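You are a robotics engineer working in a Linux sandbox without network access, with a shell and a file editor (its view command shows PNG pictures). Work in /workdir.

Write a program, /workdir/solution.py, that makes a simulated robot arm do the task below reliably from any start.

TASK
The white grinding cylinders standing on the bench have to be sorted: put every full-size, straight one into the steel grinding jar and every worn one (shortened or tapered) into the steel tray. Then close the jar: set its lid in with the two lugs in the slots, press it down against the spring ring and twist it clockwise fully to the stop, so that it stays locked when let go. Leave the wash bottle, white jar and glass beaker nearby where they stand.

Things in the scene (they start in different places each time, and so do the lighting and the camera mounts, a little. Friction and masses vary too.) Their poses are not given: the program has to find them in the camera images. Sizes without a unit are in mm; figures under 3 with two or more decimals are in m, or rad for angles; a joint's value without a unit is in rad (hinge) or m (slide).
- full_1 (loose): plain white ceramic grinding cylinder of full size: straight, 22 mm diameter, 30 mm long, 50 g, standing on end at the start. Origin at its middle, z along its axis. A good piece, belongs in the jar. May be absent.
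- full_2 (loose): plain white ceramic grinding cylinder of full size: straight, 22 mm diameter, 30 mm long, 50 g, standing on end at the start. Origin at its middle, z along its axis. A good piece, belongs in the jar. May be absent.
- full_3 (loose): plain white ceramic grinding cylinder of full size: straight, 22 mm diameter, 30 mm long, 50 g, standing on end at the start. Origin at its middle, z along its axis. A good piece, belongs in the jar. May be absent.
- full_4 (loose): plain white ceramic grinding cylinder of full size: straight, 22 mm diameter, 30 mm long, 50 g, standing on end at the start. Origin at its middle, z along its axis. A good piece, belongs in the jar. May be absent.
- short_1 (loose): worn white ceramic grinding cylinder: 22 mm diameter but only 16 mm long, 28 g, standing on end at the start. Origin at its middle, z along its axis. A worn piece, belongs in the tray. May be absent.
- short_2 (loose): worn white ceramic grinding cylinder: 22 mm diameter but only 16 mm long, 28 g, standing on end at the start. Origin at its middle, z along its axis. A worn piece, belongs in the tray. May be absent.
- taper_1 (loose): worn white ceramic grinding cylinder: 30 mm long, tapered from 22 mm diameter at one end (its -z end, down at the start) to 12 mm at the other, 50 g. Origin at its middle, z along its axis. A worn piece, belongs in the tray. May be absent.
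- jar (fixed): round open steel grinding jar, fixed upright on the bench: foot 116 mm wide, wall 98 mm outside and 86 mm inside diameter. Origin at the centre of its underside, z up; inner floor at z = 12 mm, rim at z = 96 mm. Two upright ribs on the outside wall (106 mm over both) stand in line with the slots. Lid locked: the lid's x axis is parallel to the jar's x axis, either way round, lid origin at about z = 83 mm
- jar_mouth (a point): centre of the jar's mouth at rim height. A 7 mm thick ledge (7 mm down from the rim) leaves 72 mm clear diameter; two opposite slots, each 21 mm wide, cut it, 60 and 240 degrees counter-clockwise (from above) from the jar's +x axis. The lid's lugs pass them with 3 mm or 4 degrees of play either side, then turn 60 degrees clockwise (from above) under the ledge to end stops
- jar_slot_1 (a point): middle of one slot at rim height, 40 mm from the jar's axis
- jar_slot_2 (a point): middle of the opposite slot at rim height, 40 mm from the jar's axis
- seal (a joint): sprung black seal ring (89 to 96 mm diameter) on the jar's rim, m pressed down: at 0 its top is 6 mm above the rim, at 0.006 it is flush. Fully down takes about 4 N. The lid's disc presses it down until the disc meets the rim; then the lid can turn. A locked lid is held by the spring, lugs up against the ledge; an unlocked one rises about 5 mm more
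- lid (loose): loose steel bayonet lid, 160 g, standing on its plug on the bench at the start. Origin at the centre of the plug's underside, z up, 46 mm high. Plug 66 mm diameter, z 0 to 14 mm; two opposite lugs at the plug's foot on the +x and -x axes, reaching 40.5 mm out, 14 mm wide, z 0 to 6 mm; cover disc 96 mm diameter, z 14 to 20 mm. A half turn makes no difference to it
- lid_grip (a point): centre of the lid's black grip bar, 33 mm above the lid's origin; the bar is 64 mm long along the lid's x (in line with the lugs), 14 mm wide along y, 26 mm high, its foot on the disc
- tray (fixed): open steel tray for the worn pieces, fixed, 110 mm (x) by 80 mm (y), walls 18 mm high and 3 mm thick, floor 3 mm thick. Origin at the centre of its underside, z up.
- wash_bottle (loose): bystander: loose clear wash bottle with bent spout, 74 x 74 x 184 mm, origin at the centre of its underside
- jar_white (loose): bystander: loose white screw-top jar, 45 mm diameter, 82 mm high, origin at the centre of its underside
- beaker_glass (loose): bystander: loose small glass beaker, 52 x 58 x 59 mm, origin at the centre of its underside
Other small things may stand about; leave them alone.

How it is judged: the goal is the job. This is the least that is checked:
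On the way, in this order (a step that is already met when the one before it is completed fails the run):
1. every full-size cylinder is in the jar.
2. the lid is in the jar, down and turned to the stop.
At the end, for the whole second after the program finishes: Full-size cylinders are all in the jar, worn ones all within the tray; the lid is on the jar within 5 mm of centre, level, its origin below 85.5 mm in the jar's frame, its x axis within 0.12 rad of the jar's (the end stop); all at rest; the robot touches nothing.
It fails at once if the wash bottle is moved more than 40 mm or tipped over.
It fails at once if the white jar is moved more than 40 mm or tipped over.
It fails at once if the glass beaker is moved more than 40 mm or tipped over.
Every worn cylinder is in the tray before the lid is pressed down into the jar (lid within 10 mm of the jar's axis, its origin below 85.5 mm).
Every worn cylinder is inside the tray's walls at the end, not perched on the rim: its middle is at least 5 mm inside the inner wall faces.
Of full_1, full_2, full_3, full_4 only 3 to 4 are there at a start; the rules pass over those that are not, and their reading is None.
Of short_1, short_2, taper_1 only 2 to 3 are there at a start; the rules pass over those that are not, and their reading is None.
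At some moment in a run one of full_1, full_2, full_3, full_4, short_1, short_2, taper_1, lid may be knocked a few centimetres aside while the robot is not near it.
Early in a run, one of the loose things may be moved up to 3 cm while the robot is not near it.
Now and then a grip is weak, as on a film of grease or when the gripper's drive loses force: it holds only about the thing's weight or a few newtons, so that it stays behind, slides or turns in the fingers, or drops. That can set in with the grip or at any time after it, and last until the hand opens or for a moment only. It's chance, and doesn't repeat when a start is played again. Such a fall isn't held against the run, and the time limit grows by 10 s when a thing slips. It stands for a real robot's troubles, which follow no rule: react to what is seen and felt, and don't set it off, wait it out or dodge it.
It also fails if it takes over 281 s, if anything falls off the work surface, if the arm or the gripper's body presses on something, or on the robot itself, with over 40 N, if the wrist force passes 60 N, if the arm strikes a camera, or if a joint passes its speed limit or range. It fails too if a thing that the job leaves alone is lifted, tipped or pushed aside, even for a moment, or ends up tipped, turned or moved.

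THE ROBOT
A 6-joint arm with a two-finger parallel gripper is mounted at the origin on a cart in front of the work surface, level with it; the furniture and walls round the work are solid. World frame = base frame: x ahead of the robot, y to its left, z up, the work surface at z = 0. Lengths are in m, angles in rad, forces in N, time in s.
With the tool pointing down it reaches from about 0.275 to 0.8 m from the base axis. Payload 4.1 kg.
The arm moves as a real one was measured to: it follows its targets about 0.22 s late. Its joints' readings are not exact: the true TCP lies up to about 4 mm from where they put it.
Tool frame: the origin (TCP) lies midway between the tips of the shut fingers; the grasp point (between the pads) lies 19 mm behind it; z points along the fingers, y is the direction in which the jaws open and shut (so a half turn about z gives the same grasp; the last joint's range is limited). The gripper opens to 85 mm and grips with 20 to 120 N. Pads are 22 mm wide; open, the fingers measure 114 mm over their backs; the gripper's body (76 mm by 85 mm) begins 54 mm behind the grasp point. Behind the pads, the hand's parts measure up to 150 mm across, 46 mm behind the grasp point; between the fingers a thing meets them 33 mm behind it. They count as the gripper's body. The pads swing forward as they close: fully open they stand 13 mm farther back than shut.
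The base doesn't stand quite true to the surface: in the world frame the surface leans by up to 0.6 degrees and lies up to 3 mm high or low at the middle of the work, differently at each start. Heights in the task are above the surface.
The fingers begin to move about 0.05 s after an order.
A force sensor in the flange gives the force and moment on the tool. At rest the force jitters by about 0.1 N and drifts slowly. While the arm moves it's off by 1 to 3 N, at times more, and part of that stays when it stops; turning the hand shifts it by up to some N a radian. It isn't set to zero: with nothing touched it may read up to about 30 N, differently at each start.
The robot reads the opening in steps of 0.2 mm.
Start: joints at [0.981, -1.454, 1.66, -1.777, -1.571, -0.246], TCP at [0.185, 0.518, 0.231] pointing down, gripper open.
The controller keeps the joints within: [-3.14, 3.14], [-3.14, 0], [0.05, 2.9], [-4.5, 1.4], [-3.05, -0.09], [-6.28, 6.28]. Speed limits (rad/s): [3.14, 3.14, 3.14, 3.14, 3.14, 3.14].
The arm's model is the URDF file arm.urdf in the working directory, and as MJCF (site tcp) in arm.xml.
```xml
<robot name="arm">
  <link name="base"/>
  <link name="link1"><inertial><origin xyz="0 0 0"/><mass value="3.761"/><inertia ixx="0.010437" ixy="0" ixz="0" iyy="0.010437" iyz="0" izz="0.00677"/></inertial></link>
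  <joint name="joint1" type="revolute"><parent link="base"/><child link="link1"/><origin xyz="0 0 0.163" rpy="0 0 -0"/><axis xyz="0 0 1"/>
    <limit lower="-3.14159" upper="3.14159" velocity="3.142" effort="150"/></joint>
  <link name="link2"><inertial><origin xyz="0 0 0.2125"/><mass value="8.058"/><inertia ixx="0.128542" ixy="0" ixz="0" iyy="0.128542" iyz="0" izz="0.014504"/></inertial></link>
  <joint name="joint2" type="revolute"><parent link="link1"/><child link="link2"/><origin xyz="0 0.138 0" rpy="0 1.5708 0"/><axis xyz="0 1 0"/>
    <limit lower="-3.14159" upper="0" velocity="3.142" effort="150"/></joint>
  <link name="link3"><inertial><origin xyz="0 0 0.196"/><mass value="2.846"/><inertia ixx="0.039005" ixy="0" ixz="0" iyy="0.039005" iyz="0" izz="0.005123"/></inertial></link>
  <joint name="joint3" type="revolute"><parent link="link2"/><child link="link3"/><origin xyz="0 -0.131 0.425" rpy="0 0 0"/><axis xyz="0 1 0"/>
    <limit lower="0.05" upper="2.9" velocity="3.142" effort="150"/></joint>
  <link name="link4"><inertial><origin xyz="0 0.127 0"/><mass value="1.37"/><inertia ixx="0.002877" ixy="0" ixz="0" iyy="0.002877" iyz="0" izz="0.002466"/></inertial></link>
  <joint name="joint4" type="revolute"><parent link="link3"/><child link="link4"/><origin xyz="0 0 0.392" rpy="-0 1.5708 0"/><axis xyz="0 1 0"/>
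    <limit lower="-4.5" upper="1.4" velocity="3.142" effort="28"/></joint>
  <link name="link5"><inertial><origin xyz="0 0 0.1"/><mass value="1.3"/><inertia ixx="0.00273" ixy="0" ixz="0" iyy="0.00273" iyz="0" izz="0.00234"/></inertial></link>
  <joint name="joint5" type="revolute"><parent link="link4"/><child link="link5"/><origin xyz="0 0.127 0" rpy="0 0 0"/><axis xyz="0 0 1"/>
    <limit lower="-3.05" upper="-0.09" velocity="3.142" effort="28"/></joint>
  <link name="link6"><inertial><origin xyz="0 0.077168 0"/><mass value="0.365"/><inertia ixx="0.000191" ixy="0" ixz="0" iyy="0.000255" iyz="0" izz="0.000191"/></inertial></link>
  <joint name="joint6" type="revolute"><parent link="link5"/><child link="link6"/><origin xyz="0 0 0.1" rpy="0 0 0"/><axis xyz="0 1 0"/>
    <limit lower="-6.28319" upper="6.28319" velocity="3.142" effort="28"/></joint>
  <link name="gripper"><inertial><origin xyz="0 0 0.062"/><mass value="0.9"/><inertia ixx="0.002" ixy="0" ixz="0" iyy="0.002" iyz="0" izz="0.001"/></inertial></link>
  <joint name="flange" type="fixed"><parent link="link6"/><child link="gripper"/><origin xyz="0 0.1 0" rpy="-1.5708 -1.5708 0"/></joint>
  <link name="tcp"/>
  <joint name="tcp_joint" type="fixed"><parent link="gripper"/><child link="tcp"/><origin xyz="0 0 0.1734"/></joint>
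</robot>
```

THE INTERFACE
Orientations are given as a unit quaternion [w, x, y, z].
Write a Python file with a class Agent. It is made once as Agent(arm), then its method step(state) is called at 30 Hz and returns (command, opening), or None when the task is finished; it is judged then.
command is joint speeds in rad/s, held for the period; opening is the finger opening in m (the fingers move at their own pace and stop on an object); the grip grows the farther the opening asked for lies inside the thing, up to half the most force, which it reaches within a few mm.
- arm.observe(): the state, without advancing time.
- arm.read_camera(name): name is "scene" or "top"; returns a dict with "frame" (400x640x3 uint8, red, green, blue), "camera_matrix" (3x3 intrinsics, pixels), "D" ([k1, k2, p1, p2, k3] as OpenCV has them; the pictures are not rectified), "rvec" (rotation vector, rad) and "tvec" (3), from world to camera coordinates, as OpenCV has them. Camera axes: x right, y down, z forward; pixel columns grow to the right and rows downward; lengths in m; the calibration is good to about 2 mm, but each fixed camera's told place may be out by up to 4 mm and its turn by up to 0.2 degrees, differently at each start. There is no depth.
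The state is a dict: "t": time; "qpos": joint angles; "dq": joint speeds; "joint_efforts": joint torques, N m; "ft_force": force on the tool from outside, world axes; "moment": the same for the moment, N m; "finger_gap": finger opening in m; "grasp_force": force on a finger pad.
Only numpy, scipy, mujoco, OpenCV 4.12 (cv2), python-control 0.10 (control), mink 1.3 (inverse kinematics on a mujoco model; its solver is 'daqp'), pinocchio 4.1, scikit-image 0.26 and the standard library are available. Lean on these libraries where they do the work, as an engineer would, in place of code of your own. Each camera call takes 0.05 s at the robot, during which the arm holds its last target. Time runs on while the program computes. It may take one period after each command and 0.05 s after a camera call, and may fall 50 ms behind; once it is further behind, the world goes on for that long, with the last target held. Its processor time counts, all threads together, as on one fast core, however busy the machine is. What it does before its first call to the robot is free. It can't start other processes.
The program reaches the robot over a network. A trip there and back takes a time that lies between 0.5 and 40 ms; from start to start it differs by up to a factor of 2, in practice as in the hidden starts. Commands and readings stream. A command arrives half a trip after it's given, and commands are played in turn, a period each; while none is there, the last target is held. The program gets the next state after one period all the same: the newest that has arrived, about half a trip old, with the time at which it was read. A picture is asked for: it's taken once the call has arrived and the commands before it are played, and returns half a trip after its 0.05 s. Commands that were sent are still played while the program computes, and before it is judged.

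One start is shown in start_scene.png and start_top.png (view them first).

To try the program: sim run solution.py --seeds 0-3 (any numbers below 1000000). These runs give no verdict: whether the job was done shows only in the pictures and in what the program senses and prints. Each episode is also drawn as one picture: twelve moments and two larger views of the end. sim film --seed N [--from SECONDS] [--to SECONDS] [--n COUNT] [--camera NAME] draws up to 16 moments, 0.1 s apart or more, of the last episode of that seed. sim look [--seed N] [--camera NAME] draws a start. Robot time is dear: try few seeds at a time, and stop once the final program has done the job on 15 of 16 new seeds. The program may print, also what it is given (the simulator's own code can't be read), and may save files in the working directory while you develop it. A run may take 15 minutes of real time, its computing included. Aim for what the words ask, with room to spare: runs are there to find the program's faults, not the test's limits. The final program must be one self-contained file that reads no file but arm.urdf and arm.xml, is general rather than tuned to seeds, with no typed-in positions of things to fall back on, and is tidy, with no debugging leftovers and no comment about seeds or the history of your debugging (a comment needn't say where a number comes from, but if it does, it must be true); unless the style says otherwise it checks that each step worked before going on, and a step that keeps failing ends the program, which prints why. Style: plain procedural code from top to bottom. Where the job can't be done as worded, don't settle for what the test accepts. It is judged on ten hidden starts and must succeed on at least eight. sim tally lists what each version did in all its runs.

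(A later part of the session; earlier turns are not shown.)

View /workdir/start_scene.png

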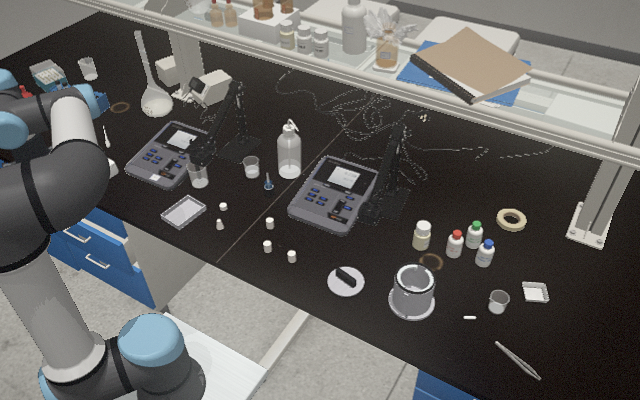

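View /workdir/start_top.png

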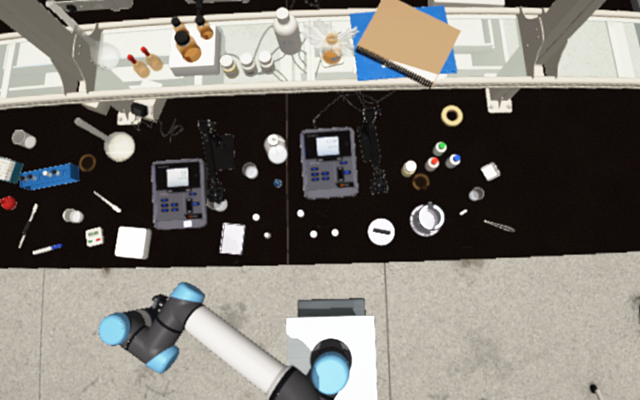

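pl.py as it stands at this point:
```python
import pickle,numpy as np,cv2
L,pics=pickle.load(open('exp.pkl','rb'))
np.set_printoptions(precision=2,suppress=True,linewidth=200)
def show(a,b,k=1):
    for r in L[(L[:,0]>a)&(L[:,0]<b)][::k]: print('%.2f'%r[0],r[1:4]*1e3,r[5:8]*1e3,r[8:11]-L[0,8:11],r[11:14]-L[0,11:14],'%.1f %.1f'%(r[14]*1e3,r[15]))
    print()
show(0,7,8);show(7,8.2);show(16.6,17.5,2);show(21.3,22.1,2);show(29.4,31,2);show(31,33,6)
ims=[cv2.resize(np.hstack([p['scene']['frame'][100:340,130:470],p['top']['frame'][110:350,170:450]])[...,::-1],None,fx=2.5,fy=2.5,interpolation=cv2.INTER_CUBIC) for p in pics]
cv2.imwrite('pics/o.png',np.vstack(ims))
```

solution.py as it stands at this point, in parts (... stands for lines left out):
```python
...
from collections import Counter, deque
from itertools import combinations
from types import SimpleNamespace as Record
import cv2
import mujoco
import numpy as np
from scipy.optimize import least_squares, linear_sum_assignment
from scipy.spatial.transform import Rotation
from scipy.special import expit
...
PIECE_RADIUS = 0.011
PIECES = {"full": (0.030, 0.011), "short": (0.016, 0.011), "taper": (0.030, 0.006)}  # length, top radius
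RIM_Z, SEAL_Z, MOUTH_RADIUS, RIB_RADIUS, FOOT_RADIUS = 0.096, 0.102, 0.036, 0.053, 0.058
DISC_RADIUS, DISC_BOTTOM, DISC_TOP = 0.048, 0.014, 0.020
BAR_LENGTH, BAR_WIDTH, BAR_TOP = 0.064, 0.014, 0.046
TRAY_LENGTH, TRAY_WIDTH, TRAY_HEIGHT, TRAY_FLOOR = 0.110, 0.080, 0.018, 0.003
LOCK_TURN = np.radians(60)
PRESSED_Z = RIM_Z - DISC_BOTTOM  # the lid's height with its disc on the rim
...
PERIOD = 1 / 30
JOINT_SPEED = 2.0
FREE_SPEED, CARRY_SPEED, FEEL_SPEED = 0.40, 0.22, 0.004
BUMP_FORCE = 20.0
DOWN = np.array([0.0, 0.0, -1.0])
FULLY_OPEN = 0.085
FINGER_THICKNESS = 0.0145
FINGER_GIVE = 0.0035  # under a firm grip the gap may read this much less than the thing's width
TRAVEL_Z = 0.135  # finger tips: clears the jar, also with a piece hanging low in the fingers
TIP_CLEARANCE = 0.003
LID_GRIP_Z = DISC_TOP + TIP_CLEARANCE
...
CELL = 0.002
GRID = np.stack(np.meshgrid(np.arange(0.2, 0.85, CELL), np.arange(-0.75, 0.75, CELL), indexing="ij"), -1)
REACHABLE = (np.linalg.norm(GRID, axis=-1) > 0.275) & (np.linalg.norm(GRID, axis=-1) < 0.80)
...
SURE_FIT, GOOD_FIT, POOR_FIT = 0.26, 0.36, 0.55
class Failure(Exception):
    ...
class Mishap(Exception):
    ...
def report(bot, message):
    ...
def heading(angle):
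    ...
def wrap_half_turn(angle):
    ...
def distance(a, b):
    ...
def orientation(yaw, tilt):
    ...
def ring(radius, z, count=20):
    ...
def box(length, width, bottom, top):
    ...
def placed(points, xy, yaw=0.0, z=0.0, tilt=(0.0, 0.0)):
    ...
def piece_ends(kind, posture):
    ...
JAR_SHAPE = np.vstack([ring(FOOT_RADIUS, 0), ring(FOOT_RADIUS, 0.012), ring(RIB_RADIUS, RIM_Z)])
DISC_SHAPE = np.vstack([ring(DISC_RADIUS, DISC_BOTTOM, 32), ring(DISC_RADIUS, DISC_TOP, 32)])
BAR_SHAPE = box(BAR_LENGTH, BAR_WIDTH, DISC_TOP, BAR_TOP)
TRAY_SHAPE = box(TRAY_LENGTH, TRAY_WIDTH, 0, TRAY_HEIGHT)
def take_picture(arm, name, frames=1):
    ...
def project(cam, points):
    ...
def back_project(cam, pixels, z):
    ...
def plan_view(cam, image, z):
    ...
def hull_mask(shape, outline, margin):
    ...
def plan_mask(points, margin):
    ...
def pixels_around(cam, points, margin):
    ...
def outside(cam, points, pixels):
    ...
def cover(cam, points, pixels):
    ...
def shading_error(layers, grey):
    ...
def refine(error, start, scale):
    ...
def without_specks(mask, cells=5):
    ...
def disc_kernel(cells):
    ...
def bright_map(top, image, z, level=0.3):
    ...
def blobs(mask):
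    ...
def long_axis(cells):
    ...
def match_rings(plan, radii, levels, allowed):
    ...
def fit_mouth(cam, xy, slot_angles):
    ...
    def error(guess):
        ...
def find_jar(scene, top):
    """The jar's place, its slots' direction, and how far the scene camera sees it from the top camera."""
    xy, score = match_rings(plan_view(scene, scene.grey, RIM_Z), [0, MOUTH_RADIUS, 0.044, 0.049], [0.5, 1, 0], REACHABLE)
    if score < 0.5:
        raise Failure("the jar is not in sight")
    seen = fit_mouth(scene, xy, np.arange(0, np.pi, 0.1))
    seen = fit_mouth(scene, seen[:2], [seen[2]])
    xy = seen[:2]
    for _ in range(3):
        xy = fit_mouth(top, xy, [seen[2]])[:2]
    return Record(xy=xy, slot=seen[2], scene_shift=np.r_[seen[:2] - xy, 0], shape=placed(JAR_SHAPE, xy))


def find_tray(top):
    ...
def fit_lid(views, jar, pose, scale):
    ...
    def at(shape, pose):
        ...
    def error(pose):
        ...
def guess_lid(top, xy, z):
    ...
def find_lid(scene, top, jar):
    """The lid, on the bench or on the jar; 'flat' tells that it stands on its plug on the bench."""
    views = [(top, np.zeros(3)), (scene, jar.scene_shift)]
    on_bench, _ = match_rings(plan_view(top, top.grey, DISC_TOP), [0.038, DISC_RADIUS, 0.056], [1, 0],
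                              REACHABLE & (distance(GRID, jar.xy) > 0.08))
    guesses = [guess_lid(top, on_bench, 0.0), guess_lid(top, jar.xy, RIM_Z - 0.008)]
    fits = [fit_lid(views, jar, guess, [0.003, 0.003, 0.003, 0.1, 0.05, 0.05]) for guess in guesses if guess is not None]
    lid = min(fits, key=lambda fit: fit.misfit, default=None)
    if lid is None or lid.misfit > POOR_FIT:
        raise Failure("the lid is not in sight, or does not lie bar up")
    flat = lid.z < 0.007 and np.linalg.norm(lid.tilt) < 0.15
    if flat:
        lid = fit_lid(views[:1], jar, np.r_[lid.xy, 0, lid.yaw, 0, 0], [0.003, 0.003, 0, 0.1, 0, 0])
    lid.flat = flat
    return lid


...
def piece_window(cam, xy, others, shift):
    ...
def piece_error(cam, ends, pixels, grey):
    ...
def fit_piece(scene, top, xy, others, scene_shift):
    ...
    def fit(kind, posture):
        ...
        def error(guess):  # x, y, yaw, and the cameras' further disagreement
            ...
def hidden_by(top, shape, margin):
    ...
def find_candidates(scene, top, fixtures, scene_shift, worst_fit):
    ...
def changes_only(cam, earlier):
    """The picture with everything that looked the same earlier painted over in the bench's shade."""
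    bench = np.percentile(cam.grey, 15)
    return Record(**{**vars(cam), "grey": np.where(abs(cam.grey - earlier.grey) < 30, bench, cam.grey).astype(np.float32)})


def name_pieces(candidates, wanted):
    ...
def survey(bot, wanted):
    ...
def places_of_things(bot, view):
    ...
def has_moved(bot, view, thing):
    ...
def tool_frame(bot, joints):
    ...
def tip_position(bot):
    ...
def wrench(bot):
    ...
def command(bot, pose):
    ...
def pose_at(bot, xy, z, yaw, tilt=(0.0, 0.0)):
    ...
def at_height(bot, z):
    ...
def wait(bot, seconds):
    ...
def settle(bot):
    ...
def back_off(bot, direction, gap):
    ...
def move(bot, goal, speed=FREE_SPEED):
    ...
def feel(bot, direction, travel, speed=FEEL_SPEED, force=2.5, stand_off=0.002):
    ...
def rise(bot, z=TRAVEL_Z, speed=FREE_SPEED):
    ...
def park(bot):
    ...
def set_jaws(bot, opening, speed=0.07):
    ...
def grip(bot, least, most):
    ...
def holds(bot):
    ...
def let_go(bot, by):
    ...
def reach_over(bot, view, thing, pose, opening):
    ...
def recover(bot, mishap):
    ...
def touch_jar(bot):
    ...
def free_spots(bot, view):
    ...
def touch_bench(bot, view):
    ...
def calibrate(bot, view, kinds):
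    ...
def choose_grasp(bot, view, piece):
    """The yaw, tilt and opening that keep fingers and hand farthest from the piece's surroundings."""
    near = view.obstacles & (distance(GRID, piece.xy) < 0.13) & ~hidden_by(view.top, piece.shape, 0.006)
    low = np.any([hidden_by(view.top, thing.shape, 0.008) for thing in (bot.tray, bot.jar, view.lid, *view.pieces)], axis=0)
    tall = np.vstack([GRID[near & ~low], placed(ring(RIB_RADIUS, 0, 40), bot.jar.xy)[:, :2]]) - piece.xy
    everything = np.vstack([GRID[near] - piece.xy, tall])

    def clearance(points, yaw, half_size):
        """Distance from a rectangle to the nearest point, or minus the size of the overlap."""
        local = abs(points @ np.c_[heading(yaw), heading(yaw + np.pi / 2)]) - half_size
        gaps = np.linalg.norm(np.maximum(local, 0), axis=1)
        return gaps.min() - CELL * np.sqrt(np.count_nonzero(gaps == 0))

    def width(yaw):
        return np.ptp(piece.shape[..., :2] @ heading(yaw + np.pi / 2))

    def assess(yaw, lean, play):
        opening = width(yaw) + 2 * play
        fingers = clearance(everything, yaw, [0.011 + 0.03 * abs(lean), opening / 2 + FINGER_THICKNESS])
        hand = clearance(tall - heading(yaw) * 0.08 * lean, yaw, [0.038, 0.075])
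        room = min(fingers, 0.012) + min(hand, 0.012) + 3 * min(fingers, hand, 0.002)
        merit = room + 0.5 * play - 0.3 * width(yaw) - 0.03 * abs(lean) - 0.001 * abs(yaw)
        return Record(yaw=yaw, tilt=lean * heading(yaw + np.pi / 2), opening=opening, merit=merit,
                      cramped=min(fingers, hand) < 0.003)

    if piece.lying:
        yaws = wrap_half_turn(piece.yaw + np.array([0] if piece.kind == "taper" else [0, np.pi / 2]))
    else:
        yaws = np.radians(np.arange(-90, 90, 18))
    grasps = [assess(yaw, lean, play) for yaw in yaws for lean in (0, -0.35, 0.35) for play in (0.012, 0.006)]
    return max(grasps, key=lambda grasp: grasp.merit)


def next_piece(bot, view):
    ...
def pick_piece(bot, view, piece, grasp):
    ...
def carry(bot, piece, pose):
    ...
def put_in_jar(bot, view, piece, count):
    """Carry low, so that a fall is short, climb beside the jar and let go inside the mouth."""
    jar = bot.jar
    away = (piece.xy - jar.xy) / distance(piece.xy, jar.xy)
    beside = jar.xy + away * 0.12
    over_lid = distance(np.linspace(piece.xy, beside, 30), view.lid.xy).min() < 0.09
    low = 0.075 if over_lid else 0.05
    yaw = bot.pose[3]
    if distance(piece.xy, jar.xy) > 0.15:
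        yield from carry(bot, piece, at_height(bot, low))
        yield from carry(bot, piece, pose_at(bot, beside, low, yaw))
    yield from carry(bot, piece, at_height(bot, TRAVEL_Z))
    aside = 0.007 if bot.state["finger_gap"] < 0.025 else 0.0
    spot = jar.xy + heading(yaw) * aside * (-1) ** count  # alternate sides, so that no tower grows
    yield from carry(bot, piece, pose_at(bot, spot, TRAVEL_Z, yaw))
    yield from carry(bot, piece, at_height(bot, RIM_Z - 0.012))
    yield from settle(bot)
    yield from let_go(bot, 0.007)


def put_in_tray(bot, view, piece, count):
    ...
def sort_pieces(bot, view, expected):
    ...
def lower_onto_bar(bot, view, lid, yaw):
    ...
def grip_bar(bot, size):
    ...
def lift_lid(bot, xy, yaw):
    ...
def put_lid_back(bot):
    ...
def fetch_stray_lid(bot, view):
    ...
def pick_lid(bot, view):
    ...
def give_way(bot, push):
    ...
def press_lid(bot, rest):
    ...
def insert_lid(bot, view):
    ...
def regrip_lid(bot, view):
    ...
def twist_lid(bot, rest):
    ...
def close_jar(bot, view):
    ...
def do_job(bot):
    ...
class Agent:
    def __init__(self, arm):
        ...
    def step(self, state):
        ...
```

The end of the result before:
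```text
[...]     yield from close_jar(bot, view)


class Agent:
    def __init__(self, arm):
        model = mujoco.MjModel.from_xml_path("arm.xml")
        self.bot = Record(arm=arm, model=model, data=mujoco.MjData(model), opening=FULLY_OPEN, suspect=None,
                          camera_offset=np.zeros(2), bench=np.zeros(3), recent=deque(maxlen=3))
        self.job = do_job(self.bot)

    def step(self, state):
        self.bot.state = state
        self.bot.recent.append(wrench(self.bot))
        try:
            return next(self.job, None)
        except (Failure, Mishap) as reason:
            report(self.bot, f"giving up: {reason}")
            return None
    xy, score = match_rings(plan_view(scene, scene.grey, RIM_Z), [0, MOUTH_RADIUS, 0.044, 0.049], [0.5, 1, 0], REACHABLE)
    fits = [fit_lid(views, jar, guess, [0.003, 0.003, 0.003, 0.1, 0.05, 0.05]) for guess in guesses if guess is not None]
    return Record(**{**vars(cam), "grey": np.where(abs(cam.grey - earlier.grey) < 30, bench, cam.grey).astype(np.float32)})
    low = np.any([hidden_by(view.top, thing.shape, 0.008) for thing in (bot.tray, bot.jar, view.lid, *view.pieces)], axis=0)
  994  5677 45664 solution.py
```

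```bash
cd /workdir; python3 - <<'E'
s=open('solution.py').read()
def rep(a,b):
    global s
    assert s.count(a)==1,a
    s=s.replace(a,b)
rep('''    xy, score = match_rings(plan_view(scene, scene.grey, RIM_Z), [0, MOUTH_RADIUS, 0.044, 0.049], [0.5, 1, 0], REACHABLE)
''','''    plan = plan_view(scene, scene.grey, RIM_Z)
    xy, score = match_rings(plan, [0, MOUTH_RADIUS, 0.044, 0.049], [0.5, 1, 0], REACHABLE)
''')
rep('''    fits = [fit_lid(views, jar, guess, [0.003, 0.003, 0.003, 0.1, 0.05, 0.05]) for guess in guesses if guess is not None]
''','''    fits = [fit_lid(views, jar, guess, [0.003, 0.003, 0.003, 0.1, 0.05, 0.05])
            for guess in guesses if guess is not None]
''')
rep('''    bench = np.percentile(cam.grey, 15)
    return Record(**{**vars(cam), "grey": np.where(abs(cam.grey - earlier.grey) < 30, bench, cam.grey).astype(np.float32)})
''','''    grey = cam.grey.copy()
    grey[abs(cam.grey - earlier.grey) < 30] = np.percentile(cam.grey, 15)
    return Record(**{**vars(cam), "grey": grey})
''')
rep('''    low = np.any([hidden_by(view.top, thing.shape, 0.008) for thing in (bot.tray, bot.jar, view.lid, *view.pieces)], axis=0)
    tall = np.vstack([GRID[near & ~low], placed(ring(RIB_RADIUS, 0, 40), bot.jar.xy)[:, :2]]) - piece.xy
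''','''    things = (bot.tray, bot.jar, view.lid, *view.pieces)
    known = np.any([hidden_by(view.top, thing.shape, 0.008) for thing in things], axis=0)
    # The jar and anything unknown count as tall enough to meet the hand's body.
    tall = np.vstack([GRID[near & ~known], placed(ring(RIB_RADIUS, 0, 40), bot.jar.xy)[:, :2]]) - piece.xy
''')
rep("away * 0.12","away * 0.13")
rep('''    def assess(yaw, lean, play):
''','''    def assess(yaw, lean, play):
        """Leaning the hand sideways, about the jaws' axis, moves its body away from something tall."""
''')
open('solution.py','w').write(s)
E
grep -o '^def [a-z_]*' solution.py | sort | uniq -d; python3 -m pyflakes solution.py 2>&1 | head; python3 -c "import solution"; time sim run solution.py --seeds 100-103
```

```text
seed 100: ran (162.28 s, 0.73 s of it while the program computed)
  peaks (forces smoothed over 0.04 s; joint_speed as a share of its limit): {'wrist_N': 14.07, 'joint_speed': 0.63}
  printed:
    0 s: found {'full': 3, 'short': 2, 'taper': 1}
    92 s: bad grip (21.7 mm, 4 N)
    124 s: bench clear: placed {'short': 2, 'taper': 1, 'full': 3}, fell into their container {}
    161 s: lid locked: stop felt, seen 0.3 mm off centre and 0.01 rad off the jar's x axis
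seed 101: ran (160.47 s, 0.77 s of it while the program computed)
  peaks (forces smoothed over 0.04 s; joint_speed as a share of its limit): {'wrist_N': 12.77, 'joint_speed': 0.58}
  printed:
    0 s: found {'taper': 1, 'full': 3, 'short': 1}
    73 s: something has moved since the last look
    122 s: bench clear: placed {'taper': 1, 'short': 1, 'full': 3}, fell into their container {}
    159 s: lid locked: stop felt, seen 1.4 mm off centre and 0.04 rad off the jar's x axis
seed 102: ran (192.02 s, 1.36 s of it while the program computed)
  peaks (forces smoothed over 0.04 s; joint_speed as a share of its limit): {'wrist_N': 15.09, 'joint_speed': 0.63}
  printed:
    0 s: found {'full': 4, 'taper': 1, 'short': 2}
    28 s: something has moved since the last look
    101 s: bad grip (21.7 mm, 5 N)
    154 s: bench clear: placed {'short': 2, 'taper': 1, 'full': 4}, fell into their container {}
    190 s: lid locked: stop felt, seen 0.4 mm off centre and 0.00 rad off the jar's x axis
seed 103: ran (196.79 s, 1.56 s of it while the program computed)
  peaks (forces smoothed over 0.04 s; joint_speed as a share of its limit): {'wrist_N': 13.95, 'joint_speed': 0.58}
  printed:
    0 s: found {'taper': 1, 'full': 4, 'short': 2}
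    28 s: something has moved since the last look
    158 s: bench clear: placed {'short': 2, 'taper': 1, 'full': 4}, fell into their container {}
    195 s: lid locked: stop felt, seen 0.7 mm off centre and 0.01 rad off the jar's x axis
seed 100 drawn, picture: /workdir/pics/film_31_100.png
seed 101 drawn, picture: /workdir/pics/film_31_101.png
seed 102 drawn, picture: /workdir/pics/film_31_102.png
seed 103 drawn, picture: /workdir/pics/film_31_103.png
4 run

real	6m25.721s
user	0m0.042s
sys	0m0.015s
```

```bash
cd /workdir; cat > ends.py <<'E'
import sys,glob,cv2,numpy as np,os
ims=[]
for s in sys.argv[1:]:
    f=max(glob.glob('pics/film_*_%s.png'%s),key=os.path.getmtime); im=cv2.imread(f)
    a=cv2.resize(im[860:1000,160:460],None,fx=2.7,fy=2.7,interpolation=cv2.INTER_CUBIC)
    b=cv2.resize(im[850:1060,700:1080],(684,378),interpolation=cv2.INTER_CUBIC)
    r=np.hstack([a,b]); cv2.putText(r,s,(5,25),0,1,(0,255,255),2); ims.append(r)
cv2.imwrite('pics/o.png',np.vstack(ims))
E
python3 ends.py 100 101 102 103
```

View /workdir/pics/o.png

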